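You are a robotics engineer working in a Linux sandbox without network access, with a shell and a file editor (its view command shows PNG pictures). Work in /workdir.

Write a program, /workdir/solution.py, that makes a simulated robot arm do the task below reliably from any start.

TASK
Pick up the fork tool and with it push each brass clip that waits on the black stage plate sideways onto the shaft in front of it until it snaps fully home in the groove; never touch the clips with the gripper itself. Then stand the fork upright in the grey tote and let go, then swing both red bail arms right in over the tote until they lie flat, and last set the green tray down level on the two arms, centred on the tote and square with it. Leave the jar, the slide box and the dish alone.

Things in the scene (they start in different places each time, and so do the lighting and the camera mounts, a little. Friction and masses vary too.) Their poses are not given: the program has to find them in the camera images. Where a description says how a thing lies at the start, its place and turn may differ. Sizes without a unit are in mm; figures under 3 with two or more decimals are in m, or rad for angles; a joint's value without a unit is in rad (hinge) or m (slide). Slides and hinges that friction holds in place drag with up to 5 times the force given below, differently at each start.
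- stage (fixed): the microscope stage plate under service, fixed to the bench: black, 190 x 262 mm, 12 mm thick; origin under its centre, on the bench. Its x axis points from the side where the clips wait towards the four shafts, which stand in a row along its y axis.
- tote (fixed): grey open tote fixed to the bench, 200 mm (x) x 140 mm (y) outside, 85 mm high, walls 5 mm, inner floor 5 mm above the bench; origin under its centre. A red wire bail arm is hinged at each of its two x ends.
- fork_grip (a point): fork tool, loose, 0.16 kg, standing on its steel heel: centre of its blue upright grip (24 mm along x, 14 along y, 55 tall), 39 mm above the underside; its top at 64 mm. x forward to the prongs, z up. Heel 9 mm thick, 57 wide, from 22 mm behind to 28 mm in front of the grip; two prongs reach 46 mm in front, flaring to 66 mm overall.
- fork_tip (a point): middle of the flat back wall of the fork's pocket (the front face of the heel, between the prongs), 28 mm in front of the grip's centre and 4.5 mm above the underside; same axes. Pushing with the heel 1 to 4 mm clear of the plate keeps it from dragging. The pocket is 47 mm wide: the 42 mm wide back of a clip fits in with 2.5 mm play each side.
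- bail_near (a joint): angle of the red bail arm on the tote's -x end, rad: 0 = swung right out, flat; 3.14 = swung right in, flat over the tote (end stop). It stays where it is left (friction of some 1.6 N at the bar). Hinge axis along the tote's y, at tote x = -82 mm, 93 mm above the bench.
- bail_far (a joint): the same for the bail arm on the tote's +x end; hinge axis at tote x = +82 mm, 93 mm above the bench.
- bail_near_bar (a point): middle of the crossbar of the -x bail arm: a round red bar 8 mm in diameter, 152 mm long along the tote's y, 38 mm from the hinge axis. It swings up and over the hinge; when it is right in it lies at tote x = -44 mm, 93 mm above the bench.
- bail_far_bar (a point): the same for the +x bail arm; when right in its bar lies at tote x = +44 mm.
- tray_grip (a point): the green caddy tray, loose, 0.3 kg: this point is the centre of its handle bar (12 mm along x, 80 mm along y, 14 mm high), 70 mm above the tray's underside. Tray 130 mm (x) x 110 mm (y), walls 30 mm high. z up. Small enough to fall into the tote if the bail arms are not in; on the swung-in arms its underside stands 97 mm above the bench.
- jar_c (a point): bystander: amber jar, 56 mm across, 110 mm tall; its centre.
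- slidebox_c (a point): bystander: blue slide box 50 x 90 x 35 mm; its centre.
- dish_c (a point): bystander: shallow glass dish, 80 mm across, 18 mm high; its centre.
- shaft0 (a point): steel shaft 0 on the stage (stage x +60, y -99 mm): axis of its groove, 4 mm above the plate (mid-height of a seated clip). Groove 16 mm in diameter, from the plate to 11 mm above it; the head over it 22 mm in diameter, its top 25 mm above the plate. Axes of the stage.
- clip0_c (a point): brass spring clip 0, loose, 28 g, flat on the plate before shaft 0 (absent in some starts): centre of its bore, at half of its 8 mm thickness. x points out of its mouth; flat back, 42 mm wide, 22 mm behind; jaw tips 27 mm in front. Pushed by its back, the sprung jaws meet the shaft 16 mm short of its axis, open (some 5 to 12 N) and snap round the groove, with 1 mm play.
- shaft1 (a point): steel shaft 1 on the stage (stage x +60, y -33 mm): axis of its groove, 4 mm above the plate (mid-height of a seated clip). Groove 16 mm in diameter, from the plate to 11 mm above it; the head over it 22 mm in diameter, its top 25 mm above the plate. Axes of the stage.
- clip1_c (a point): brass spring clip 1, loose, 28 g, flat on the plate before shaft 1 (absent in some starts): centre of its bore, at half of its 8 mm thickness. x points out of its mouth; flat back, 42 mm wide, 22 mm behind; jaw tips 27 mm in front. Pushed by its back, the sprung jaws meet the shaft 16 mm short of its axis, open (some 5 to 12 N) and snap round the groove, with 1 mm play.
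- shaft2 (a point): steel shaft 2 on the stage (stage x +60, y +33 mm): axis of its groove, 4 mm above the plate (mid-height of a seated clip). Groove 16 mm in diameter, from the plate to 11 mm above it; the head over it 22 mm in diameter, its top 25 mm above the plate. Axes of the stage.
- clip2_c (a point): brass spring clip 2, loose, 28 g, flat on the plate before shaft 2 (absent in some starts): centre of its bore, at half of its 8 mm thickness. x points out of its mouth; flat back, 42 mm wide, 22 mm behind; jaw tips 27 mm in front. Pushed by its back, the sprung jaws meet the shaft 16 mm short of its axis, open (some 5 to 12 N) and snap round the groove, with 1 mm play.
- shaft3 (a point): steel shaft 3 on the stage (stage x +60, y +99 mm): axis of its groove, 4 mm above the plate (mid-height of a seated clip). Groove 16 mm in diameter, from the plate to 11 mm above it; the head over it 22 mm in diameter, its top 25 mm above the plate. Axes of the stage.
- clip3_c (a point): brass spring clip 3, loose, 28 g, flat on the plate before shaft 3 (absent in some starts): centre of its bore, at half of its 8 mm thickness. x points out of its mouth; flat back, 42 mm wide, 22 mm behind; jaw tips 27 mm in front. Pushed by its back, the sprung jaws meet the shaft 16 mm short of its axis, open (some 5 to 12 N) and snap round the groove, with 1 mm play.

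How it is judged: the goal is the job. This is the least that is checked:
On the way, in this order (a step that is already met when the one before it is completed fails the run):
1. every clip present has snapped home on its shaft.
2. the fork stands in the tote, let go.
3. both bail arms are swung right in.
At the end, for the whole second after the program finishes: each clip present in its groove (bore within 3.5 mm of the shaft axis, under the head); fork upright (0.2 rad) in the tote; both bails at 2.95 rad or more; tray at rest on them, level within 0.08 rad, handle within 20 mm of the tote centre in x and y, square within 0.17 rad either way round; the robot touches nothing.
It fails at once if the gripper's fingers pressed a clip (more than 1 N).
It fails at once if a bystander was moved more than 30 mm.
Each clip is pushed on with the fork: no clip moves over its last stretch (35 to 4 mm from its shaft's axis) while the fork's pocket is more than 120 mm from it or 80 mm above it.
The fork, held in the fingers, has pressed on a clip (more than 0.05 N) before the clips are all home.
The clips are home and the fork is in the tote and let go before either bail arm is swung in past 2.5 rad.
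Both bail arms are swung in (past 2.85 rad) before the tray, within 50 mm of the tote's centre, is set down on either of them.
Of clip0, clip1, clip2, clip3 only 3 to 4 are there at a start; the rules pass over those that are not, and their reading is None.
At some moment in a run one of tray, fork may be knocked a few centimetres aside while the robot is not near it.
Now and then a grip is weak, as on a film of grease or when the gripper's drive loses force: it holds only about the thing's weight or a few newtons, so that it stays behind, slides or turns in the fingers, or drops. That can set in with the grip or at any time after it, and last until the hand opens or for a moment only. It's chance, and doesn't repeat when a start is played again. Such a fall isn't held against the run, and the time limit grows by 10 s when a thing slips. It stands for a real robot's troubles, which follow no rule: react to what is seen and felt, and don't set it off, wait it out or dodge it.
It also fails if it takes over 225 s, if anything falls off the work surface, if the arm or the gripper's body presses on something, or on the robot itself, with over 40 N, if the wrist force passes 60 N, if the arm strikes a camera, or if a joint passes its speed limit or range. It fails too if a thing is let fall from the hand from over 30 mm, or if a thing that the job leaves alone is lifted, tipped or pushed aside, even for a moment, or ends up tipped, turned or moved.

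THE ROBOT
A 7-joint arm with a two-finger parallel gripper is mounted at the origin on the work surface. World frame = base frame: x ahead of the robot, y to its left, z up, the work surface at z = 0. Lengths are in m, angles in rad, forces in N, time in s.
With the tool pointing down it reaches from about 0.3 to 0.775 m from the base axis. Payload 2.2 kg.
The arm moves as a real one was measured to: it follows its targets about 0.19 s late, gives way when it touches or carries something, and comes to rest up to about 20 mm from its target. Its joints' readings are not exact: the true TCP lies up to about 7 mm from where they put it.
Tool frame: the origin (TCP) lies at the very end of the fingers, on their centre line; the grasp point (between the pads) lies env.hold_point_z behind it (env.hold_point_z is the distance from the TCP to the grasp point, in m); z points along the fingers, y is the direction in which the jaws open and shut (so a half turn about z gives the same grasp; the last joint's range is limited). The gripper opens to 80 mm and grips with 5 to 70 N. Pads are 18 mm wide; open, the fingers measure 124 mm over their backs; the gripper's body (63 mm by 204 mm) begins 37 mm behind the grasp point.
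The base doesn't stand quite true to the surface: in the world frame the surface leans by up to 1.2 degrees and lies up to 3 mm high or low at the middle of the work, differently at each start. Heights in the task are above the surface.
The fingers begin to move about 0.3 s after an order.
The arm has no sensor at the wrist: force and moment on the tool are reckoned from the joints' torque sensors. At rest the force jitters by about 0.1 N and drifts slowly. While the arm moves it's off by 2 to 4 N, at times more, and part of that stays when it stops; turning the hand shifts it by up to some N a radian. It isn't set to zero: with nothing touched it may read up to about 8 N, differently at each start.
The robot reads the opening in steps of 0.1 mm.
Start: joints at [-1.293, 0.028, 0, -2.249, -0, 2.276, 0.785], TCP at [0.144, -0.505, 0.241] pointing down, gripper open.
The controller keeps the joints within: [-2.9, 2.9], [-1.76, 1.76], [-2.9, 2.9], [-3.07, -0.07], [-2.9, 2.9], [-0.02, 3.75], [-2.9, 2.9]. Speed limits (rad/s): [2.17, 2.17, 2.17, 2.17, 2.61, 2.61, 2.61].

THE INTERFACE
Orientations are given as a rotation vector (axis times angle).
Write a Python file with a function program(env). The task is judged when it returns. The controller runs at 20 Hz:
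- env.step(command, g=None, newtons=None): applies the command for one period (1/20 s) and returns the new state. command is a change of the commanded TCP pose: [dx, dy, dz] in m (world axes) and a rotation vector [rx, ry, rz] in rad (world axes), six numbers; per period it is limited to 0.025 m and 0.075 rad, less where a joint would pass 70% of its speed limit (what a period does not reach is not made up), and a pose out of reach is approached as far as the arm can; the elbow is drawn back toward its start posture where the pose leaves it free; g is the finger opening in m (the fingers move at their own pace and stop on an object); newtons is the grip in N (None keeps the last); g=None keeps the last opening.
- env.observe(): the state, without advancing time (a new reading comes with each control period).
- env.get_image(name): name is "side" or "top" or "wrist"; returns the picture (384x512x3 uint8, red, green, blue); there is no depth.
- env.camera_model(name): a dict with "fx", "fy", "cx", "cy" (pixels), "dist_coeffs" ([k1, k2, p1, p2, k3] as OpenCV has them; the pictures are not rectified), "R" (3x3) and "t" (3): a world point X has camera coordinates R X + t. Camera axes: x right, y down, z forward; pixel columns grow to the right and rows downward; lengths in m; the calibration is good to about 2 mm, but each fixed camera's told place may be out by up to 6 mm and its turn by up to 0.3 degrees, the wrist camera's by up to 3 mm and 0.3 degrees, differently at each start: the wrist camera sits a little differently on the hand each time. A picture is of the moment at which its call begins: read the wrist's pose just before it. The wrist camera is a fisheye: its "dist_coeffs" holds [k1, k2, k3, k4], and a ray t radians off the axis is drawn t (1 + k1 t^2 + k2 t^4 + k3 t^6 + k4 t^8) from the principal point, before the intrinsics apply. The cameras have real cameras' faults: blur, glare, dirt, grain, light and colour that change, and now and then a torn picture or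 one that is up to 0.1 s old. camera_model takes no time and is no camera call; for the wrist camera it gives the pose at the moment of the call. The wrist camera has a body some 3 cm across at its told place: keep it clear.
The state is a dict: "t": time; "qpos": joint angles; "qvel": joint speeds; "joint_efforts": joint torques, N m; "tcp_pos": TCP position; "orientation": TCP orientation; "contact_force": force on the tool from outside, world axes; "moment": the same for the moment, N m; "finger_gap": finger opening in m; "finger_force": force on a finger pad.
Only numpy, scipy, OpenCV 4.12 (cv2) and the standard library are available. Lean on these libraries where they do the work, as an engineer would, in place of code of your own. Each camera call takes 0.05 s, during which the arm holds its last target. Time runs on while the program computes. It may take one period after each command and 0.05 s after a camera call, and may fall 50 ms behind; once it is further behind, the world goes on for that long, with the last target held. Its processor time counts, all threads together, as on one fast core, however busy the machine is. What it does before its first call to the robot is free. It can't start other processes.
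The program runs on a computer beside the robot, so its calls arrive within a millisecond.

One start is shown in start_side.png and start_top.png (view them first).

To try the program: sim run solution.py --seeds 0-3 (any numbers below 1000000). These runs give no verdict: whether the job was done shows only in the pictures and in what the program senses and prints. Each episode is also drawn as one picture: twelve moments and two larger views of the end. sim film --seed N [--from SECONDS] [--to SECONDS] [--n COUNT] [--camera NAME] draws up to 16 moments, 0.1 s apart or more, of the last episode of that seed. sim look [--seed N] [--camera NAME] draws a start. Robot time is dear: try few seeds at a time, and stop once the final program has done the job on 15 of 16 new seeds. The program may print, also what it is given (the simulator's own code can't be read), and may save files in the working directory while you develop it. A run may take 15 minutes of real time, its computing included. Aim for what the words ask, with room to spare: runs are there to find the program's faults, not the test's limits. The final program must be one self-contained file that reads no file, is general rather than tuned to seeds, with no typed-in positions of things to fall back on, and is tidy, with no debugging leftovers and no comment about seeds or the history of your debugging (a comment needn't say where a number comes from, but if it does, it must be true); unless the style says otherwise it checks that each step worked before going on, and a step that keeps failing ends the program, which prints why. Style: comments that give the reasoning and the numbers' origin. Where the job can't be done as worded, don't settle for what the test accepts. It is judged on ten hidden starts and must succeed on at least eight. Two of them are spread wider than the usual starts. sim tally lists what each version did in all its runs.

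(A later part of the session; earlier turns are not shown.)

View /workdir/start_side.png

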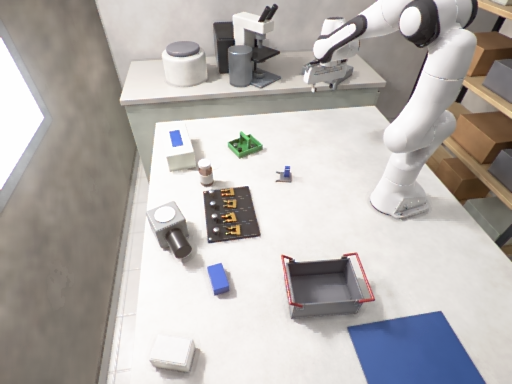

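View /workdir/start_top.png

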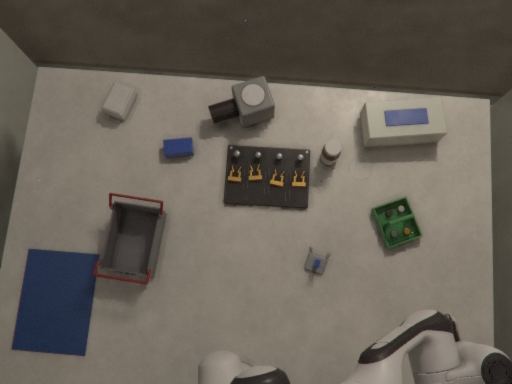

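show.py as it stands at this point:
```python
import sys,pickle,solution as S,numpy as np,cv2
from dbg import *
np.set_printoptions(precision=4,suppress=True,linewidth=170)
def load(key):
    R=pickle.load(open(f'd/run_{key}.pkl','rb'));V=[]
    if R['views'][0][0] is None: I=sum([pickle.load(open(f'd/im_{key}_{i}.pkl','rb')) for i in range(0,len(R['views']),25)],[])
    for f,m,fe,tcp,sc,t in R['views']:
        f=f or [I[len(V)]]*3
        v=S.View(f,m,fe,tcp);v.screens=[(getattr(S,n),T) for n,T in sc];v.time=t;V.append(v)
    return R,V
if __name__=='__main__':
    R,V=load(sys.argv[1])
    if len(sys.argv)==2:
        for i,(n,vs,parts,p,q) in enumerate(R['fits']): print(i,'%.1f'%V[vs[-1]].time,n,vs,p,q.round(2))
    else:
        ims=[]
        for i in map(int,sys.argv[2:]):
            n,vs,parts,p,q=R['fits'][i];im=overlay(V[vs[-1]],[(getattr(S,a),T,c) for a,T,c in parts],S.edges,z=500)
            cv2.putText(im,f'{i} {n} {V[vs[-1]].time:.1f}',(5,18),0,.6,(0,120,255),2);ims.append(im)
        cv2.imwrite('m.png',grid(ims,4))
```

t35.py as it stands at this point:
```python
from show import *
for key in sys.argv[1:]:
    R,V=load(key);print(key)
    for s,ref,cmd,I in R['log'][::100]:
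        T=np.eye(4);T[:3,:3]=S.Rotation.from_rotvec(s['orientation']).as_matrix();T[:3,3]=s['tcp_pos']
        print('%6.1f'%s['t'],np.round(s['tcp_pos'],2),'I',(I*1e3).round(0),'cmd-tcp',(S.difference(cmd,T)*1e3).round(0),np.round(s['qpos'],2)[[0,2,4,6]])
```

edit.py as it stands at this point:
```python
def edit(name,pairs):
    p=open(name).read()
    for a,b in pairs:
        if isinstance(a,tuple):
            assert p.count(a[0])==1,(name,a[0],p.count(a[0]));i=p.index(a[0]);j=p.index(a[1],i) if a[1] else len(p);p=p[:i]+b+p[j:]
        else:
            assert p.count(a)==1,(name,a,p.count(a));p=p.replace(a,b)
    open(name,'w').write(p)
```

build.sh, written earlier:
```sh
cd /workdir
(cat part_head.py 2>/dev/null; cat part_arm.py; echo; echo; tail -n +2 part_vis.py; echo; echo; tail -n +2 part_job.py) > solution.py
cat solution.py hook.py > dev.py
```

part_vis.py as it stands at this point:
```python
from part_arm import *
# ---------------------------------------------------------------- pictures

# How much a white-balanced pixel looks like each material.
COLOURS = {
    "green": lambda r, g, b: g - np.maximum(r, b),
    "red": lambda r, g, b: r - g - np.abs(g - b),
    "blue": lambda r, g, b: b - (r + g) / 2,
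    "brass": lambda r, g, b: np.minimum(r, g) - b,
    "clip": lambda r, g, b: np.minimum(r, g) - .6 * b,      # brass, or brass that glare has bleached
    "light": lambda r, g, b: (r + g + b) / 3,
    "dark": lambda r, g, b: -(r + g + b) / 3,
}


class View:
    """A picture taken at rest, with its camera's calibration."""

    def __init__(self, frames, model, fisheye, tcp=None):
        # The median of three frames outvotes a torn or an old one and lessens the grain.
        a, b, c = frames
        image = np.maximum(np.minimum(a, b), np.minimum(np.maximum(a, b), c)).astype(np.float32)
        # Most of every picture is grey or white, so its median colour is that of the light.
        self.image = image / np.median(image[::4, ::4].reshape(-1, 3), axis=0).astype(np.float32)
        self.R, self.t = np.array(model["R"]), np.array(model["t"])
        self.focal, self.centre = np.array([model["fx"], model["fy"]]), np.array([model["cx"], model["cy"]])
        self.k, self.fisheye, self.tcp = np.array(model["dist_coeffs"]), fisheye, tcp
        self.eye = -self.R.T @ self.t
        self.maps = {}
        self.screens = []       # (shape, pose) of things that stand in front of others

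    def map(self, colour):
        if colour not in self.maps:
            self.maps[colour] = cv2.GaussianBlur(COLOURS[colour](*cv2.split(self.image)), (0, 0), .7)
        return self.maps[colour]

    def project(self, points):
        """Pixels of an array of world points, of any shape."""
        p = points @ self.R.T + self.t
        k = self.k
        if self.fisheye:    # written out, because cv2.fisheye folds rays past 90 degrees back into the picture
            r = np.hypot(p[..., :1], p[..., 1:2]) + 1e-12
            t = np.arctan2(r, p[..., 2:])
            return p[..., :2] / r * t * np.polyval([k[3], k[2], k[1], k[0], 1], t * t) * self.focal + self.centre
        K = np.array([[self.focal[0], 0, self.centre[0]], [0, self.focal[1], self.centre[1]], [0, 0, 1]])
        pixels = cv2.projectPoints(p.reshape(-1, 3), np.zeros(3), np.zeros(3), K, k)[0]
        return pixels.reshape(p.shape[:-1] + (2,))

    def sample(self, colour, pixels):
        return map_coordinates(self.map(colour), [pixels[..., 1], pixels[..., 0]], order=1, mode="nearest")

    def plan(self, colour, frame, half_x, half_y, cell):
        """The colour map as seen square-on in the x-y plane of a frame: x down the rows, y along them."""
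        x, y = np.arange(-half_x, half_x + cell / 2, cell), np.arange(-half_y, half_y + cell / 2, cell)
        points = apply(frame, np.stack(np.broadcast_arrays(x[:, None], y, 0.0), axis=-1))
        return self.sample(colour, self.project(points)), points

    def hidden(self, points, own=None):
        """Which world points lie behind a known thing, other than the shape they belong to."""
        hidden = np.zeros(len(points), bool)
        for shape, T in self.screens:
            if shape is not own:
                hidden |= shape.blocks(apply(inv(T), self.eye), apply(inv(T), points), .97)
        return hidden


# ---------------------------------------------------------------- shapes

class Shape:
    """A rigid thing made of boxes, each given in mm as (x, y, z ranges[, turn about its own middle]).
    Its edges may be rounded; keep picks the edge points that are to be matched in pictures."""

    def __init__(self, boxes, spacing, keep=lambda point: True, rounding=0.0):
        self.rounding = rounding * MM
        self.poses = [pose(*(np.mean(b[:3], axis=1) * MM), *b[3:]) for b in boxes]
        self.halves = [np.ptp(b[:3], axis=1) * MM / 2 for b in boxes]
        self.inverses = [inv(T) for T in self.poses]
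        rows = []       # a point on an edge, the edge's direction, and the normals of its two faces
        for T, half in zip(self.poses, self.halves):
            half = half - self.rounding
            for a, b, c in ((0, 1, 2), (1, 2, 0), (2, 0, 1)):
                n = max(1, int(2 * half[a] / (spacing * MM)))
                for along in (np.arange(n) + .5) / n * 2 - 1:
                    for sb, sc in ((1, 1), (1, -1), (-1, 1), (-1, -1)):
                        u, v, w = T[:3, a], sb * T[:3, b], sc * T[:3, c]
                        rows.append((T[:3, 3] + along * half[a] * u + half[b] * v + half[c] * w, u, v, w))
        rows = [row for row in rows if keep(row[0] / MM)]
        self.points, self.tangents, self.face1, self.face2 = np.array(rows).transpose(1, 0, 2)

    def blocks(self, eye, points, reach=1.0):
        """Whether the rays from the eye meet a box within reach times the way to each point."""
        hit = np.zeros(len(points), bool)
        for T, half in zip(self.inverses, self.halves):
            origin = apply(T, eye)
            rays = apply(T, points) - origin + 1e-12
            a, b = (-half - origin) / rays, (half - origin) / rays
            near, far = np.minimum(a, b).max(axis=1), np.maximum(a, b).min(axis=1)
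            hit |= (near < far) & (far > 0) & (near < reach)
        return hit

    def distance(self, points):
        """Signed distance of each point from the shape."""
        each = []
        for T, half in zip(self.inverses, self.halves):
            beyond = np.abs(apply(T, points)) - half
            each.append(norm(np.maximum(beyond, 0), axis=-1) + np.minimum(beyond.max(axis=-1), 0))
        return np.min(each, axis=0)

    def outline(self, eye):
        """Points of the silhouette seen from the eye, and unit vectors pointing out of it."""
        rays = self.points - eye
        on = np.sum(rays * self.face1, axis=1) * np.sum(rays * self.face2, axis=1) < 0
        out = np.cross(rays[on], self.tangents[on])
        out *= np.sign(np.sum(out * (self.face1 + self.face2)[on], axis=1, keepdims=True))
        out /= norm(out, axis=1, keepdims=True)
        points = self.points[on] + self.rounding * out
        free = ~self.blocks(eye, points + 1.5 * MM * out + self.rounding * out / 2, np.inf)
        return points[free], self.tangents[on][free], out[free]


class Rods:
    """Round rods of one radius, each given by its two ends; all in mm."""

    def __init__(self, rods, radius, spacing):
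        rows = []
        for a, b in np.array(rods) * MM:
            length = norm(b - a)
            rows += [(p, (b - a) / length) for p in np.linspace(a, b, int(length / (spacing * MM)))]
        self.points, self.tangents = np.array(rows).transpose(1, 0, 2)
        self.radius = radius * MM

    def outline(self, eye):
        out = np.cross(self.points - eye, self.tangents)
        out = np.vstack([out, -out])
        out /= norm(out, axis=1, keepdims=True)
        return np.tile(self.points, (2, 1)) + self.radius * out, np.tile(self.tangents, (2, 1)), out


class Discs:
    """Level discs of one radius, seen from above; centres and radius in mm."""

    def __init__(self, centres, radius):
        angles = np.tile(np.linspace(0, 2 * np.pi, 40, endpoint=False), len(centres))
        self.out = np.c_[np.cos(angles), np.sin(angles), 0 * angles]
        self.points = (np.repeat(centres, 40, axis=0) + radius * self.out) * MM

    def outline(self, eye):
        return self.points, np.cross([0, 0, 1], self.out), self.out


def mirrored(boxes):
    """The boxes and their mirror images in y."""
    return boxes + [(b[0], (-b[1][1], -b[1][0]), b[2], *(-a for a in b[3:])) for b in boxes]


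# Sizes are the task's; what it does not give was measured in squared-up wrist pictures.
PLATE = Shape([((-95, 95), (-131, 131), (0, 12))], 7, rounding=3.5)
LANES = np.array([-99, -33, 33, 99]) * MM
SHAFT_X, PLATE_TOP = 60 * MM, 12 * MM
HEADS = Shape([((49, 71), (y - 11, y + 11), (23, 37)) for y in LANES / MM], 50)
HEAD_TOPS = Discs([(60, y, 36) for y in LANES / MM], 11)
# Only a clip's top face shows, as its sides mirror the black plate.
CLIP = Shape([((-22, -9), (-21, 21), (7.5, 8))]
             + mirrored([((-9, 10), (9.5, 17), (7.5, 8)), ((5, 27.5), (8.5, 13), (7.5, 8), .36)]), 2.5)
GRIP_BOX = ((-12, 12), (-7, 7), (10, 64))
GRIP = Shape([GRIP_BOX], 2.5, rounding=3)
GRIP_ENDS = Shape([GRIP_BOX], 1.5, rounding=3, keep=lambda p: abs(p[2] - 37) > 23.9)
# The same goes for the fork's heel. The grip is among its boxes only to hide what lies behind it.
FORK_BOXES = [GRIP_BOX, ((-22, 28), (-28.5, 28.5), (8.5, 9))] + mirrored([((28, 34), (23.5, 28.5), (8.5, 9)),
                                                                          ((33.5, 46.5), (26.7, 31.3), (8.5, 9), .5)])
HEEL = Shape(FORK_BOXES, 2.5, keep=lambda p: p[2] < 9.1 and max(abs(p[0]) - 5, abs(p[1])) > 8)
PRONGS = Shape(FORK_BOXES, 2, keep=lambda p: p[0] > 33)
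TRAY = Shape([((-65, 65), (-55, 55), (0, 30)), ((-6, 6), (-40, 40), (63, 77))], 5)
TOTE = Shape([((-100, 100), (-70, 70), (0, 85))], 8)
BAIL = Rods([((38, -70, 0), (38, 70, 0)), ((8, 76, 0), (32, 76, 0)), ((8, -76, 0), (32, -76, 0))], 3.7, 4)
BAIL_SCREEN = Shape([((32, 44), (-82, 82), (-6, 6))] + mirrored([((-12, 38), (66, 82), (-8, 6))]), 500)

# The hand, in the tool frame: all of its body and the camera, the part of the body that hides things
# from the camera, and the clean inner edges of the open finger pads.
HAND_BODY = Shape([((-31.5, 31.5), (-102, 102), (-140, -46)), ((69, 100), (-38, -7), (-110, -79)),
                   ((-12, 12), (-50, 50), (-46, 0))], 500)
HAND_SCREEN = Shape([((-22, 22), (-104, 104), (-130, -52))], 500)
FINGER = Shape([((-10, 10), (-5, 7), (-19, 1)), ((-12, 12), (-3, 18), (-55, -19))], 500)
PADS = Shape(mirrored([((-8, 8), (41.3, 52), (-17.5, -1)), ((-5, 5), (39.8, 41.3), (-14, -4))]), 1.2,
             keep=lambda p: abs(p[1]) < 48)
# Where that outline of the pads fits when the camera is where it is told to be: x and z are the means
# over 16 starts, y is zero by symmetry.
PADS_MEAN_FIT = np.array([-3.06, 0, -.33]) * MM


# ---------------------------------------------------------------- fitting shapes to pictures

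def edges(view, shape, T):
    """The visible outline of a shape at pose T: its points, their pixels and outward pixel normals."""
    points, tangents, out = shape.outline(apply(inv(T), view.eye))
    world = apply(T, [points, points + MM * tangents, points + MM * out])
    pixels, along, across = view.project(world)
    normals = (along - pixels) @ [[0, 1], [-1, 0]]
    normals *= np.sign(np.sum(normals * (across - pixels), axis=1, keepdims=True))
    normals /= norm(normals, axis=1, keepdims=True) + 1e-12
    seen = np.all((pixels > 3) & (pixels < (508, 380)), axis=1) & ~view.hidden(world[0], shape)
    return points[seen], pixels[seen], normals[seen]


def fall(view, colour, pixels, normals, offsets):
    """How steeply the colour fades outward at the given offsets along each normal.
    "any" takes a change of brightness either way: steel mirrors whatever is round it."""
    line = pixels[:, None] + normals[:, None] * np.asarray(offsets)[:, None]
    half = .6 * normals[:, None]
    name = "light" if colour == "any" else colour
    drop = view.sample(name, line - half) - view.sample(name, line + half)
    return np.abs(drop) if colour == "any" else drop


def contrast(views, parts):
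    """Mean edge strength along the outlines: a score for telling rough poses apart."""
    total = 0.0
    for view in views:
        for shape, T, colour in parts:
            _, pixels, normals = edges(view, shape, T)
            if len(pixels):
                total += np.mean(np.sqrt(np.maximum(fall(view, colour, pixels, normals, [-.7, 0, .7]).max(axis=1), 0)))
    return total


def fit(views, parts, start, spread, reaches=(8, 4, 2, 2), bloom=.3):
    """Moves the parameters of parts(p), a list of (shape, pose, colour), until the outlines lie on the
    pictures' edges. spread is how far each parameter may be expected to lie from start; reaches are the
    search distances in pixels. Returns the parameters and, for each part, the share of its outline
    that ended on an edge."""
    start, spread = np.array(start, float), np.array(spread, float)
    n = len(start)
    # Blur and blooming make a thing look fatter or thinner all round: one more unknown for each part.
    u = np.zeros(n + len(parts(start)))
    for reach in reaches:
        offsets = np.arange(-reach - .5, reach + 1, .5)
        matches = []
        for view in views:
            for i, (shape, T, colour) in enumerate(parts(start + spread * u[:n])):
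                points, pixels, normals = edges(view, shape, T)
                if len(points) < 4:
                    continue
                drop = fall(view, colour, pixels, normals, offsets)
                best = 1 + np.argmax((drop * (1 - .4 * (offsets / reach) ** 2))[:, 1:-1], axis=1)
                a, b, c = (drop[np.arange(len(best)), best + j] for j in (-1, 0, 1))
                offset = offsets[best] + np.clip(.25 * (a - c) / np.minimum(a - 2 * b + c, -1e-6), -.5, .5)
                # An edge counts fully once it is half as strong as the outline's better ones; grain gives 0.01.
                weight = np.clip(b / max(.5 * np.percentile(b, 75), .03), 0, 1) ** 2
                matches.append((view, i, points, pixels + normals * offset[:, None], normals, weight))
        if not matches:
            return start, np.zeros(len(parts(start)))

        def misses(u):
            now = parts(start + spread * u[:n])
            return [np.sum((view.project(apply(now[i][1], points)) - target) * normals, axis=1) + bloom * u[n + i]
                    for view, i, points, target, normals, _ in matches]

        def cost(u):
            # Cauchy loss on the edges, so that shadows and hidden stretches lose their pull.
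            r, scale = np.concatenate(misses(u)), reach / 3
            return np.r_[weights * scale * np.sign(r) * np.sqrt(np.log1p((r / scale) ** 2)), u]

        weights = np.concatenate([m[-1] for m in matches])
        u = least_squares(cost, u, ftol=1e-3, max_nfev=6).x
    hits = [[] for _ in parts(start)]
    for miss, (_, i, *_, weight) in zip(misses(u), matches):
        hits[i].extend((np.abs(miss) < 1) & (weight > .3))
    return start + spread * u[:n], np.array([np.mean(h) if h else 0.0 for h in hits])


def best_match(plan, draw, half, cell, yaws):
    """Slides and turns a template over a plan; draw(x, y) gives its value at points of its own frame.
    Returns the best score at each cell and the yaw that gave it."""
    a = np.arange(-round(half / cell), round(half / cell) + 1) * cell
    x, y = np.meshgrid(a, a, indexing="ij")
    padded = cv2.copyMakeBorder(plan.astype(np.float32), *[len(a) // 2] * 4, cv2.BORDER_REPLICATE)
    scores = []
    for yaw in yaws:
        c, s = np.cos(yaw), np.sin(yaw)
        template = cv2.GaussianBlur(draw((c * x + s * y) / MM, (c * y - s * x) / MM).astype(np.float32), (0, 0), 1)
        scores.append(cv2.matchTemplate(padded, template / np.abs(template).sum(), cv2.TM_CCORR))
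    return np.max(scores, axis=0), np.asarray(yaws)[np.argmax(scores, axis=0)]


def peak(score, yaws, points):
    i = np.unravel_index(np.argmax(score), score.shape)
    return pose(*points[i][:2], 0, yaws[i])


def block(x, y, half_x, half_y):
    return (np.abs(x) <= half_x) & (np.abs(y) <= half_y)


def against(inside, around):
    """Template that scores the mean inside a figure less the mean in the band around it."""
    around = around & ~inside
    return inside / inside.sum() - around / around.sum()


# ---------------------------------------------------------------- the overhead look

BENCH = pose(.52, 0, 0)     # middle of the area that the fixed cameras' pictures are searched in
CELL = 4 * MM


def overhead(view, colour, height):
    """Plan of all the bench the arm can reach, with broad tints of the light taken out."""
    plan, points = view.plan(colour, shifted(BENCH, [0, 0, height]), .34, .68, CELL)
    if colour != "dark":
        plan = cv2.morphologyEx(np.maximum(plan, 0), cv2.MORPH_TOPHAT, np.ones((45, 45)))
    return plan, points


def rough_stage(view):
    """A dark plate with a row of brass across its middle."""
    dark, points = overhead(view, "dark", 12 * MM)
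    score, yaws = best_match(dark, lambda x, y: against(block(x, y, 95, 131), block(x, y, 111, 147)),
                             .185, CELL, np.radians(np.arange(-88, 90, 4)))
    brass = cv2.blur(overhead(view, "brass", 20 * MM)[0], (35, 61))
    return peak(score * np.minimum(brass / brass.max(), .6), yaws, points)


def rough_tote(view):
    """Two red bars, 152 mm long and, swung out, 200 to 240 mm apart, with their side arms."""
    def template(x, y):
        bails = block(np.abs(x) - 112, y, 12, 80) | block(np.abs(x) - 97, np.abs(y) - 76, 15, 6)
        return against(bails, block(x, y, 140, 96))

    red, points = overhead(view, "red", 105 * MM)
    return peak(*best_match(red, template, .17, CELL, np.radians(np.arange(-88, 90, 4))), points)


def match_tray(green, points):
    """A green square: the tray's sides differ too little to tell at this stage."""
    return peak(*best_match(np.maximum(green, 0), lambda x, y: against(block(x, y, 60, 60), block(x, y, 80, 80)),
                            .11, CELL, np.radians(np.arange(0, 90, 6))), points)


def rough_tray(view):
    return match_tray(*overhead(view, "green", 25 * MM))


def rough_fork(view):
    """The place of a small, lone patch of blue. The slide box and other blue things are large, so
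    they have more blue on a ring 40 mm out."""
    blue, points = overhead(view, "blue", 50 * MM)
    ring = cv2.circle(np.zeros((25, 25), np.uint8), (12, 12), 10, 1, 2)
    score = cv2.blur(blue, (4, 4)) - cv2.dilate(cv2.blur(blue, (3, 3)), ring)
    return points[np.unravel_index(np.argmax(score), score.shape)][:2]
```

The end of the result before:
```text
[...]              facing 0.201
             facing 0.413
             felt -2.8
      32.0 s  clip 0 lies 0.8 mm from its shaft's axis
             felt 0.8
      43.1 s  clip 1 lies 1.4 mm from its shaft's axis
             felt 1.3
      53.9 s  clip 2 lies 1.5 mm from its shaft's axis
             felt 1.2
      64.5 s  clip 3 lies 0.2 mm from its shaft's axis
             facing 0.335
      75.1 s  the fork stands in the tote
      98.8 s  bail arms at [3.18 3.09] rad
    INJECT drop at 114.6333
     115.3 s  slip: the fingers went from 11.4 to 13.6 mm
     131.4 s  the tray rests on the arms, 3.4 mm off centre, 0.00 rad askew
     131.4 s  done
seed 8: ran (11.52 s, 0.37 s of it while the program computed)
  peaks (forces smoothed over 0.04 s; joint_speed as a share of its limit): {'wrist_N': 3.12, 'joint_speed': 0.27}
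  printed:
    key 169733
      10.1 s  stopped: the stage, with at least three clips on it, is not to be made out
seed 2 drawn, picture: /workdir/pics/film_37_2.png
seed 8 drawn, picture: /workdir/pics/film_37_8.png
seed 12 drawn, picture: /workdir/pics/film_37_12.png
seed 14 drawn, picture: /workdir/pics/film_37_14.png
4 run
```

```bash
cd /workdir && python3 show.py 169733; python3 show.py 169733 3 4 5 6 7 8; python3 t35.py 53796 123579 | awk 'NR%4==1'
```

View /workdir/m.png

```text
0 0.0 calibrate [0] [-0.0031 -0.0023 -0.0009] [0.93]
1 5.0 <genexpr> [2] [ 0.0002 -0.0037 -0.0001  0.0551  0.4707  0.2575] [1. 1.]
2 5.0 <genexpr> [2] [ 0.0001 -0.0037 -0.0005  0.0551  0.499   0.2864] [1. 1.]
3 7.5 measure_stage [3] [0.011  0.0349 0.0005 0.0015 0.     0.    ] [0.46]
4 7.5 measure_stage [3] [ 0.0114  0.0354  0.0015  0.0018  0.0008 -0.0017] [0.46 0.11]
5 8.6 measure_stage [4] [ 0.0103  0.0362  0.0034 -0.0113  0.0086 -0.0033] [0.44]
6 8.6 measure_stage [4] [ 0.0105  0.037   0.0048 -0.016   0.0212 -0.0078] [0.45 0.11]
7 10.0 measure_stage [5] [ 0.0105  0.0347  0.0002  0.0053  0.0012 -0.0035] [0.49]
8 10.0 measure_stage [5] [ 0.0109  0.0345 -0.0003  0.001   0.0134  0.0004] [0.49 0.08]
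53796
  16.9 [0.44 0.11 0.04] I [  1.   2.   0.  -4. -15.   2.] cmd-tcp [  1.   1.   5.  -7. -20. -13.] [ 0.2   0.04 -0.04 -1.68]
  37.9 [ 0.54 -0.16  0.05] I [  3.   1.   5. -15.  -4.  -6.] cmd-tcp [ 10.  -1.   1. -12.  11. -17.] [-0.29  0.   -0.01 -1.03]
  59.3 [ 0.55 -0.03  0.06] I [  2.   1.   5. -11.  -5.  -3.] cmd-tcp [10. -2.  2. -9. 10. 12.] [-0.06  0.01 -0.01 -0.78]
  80.4 [0.31 0.37 0.1 ] I [-1.  1.  0. -1. -4.  3.] cmd-tcp [  4.   8.  -9.   2. -22. -13.] [ 0.78  0.08 -0.01  0.19]
 100.9 [ 0.48 -0.19  0.19] I [ 2. -7.  1. -5. -1.  3.] cmd-tcp [ 14. -54.  -5.  11.  15.   5.] [-0.   -0.37  0.04 -1.07]
 122.0 [0.42 0.2  0.06] I [ 1.  3.  1.  1. -5.  4.] cmd-tcp [-1.  2.  2.  2. -7.  1.] [ 0.4   0.03  0.   -0.49]
   5.8 [0.58 0.01 0.19] I [ 8.  6.  0.  0. -3. 29.] cmd-tcp [ 22. -47. -12.  10.  -9.   4.] [-0.07  0.09 -0.04 -0.69]
  27.0 [ 0.6  -0.21  0.06] I [  4.   0.   6. -12.  -6.  -7.] cmd-tcp [ 10.   0.   4. -14.  11. -11.] [-0.3  -0.03 -0.01 -1.05]
  48.1 [ 0.45 -0.01  0.07] I [-1.  1.  1. -8. -5. -3.] cmd-tcp [  7.  -1. -18. -10. -11.  12.] [-0.03  0.01 -0.08 -0.67]
  69.4 [ 0.58 -0.08  0.06] I [ 4.  3.  6. -6. -7. -8.] cmd-tcp [ 10.   4.   2.   1.  11. -25.] [-0.11 -0.01 -0.04 -0.84]
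  90.4 [0.54 0.07 0.15] I [ -4.   6.   7.  -1.  -1. -24.] cmd-tcp [ -19.   13.    9.    7.  -23. -184.] [ 0.18 -0.05 -0.01  0.3 ]
 111.1 [0.52 0.27 0.17] I [-0.  1.  2.  0.  1. -2.] cmd-tcp [ 53.   4. -14.  -6.  29.   5.] [ 0.5  -0.02 -0.03 -0.21]
 132.1 [ 0.41 -0.3   0.11] I [ -1.   1.   8. -13.  -3.  -2.] cmd-tcp [ -3.  51.  11. -20. -22.  -8.] [-0.6  -0.02 -0.05 -1.3 ]
 152.9 [0.51 0.27 0.15] I [  3.   5.   8.  -5. -12.  -5.] cmd-tcp [-2.  1.  7. -7. 12.  3.] [ 0.45  0.04 -0.06 -0.18]
```

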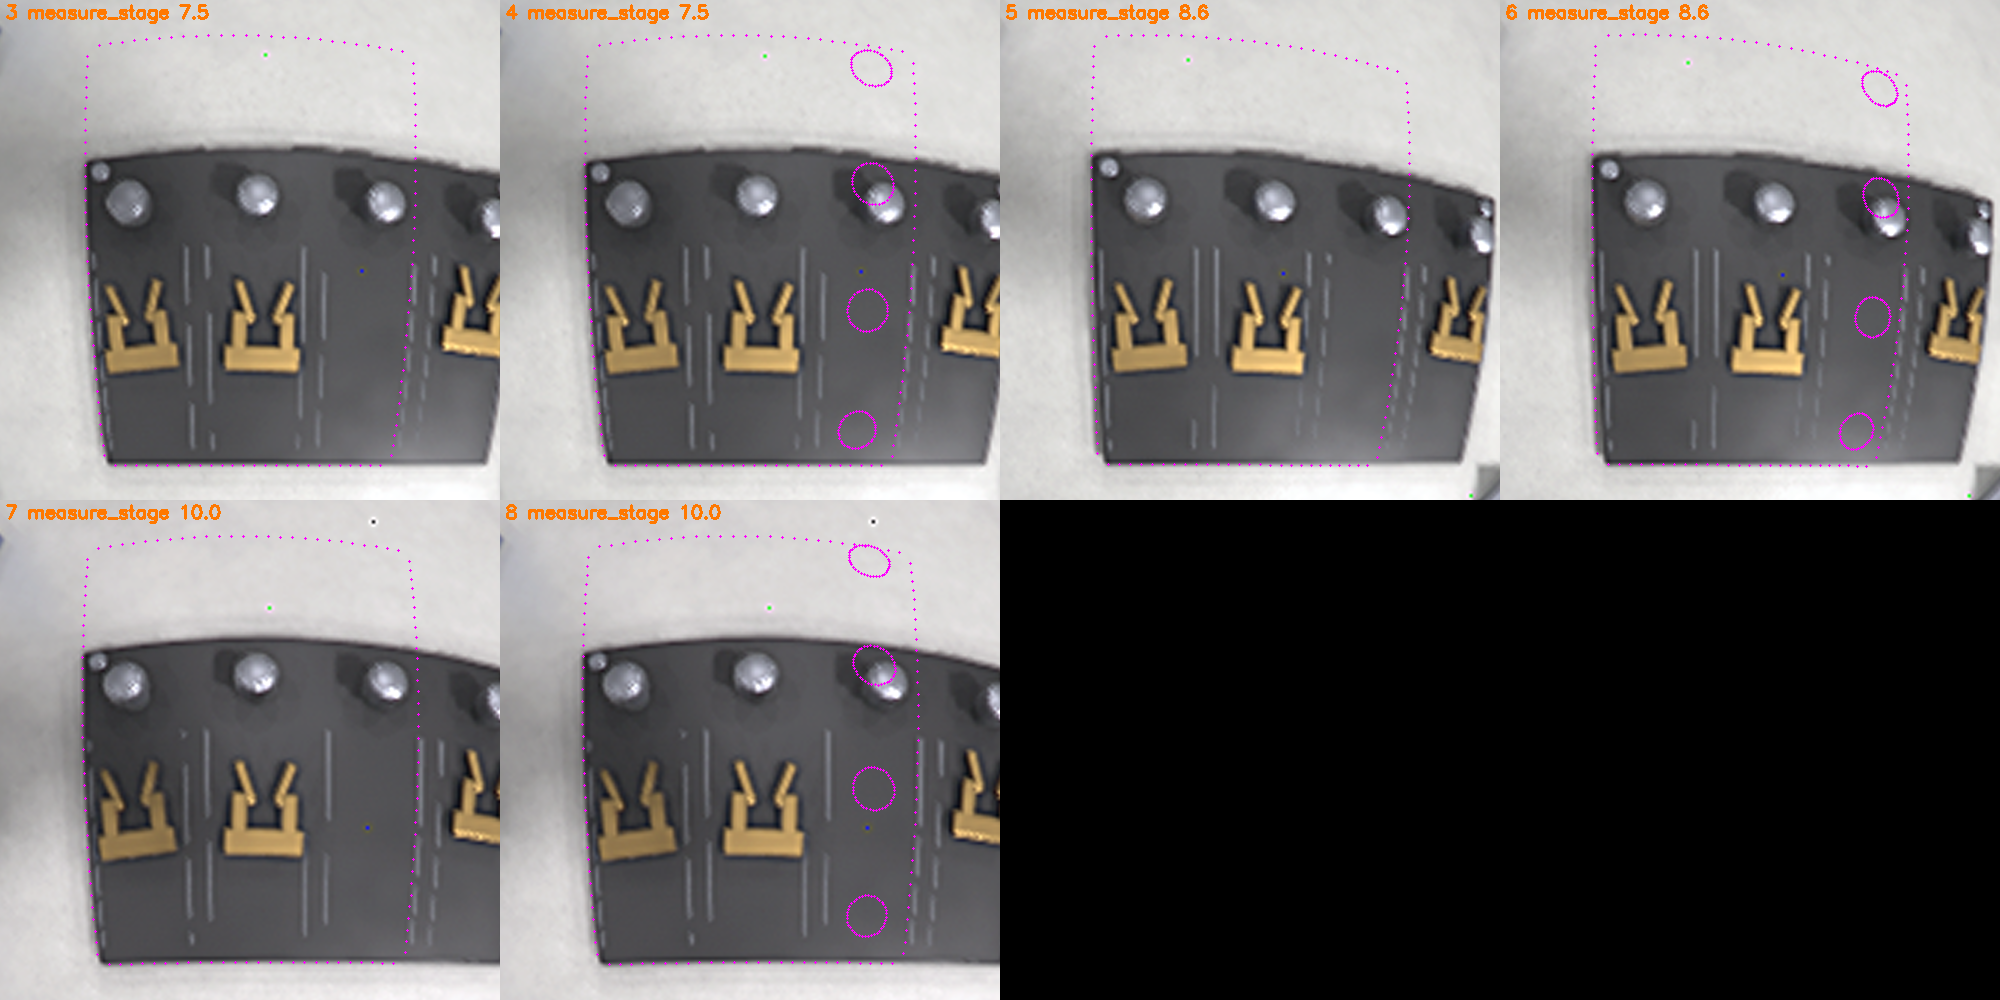

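```bash
cd /workdir && cat probe2.py; python3 - <<'E'
from edit import edit
edit('part_vis.py',[
('''    """A dark plate with a row of brass across its middle."""''','''    """A dark plate; of the dark things about, the one with brass on it."""'''),
('''    return peak(score * np.minimum(brass / brass.max(), .6), yaws, points)
''','''    near = peak(score * brass, yaws, points)[:2, 3]
    # The brass may lie to one side, so it only picks the neighbourhood.
    return peak(score * (norm(points[..., :2] - near, axis=-1) < .08), yaws, points)
''')])
E
sh build.sh; ls d/start_* > old_starts.txt; sim run probe2.py --seeds 200-239 | tail -3
```

```text
import numpy as np, pickle, os, time
def program(env):
    D={}
    for n in ('top','side','wrist'):
        m=env.camera_model(n); D[n]=([env.get_image(n) for i in range(2)],m)
    D['s']=env.observe()
    k=int(abs(D['top'][1]['t'][0])*1e7)
    pickle.dump(D,open(f'd/start_{k}.pkl','wb')); print(k)
  printed:
    359723
40 run
```

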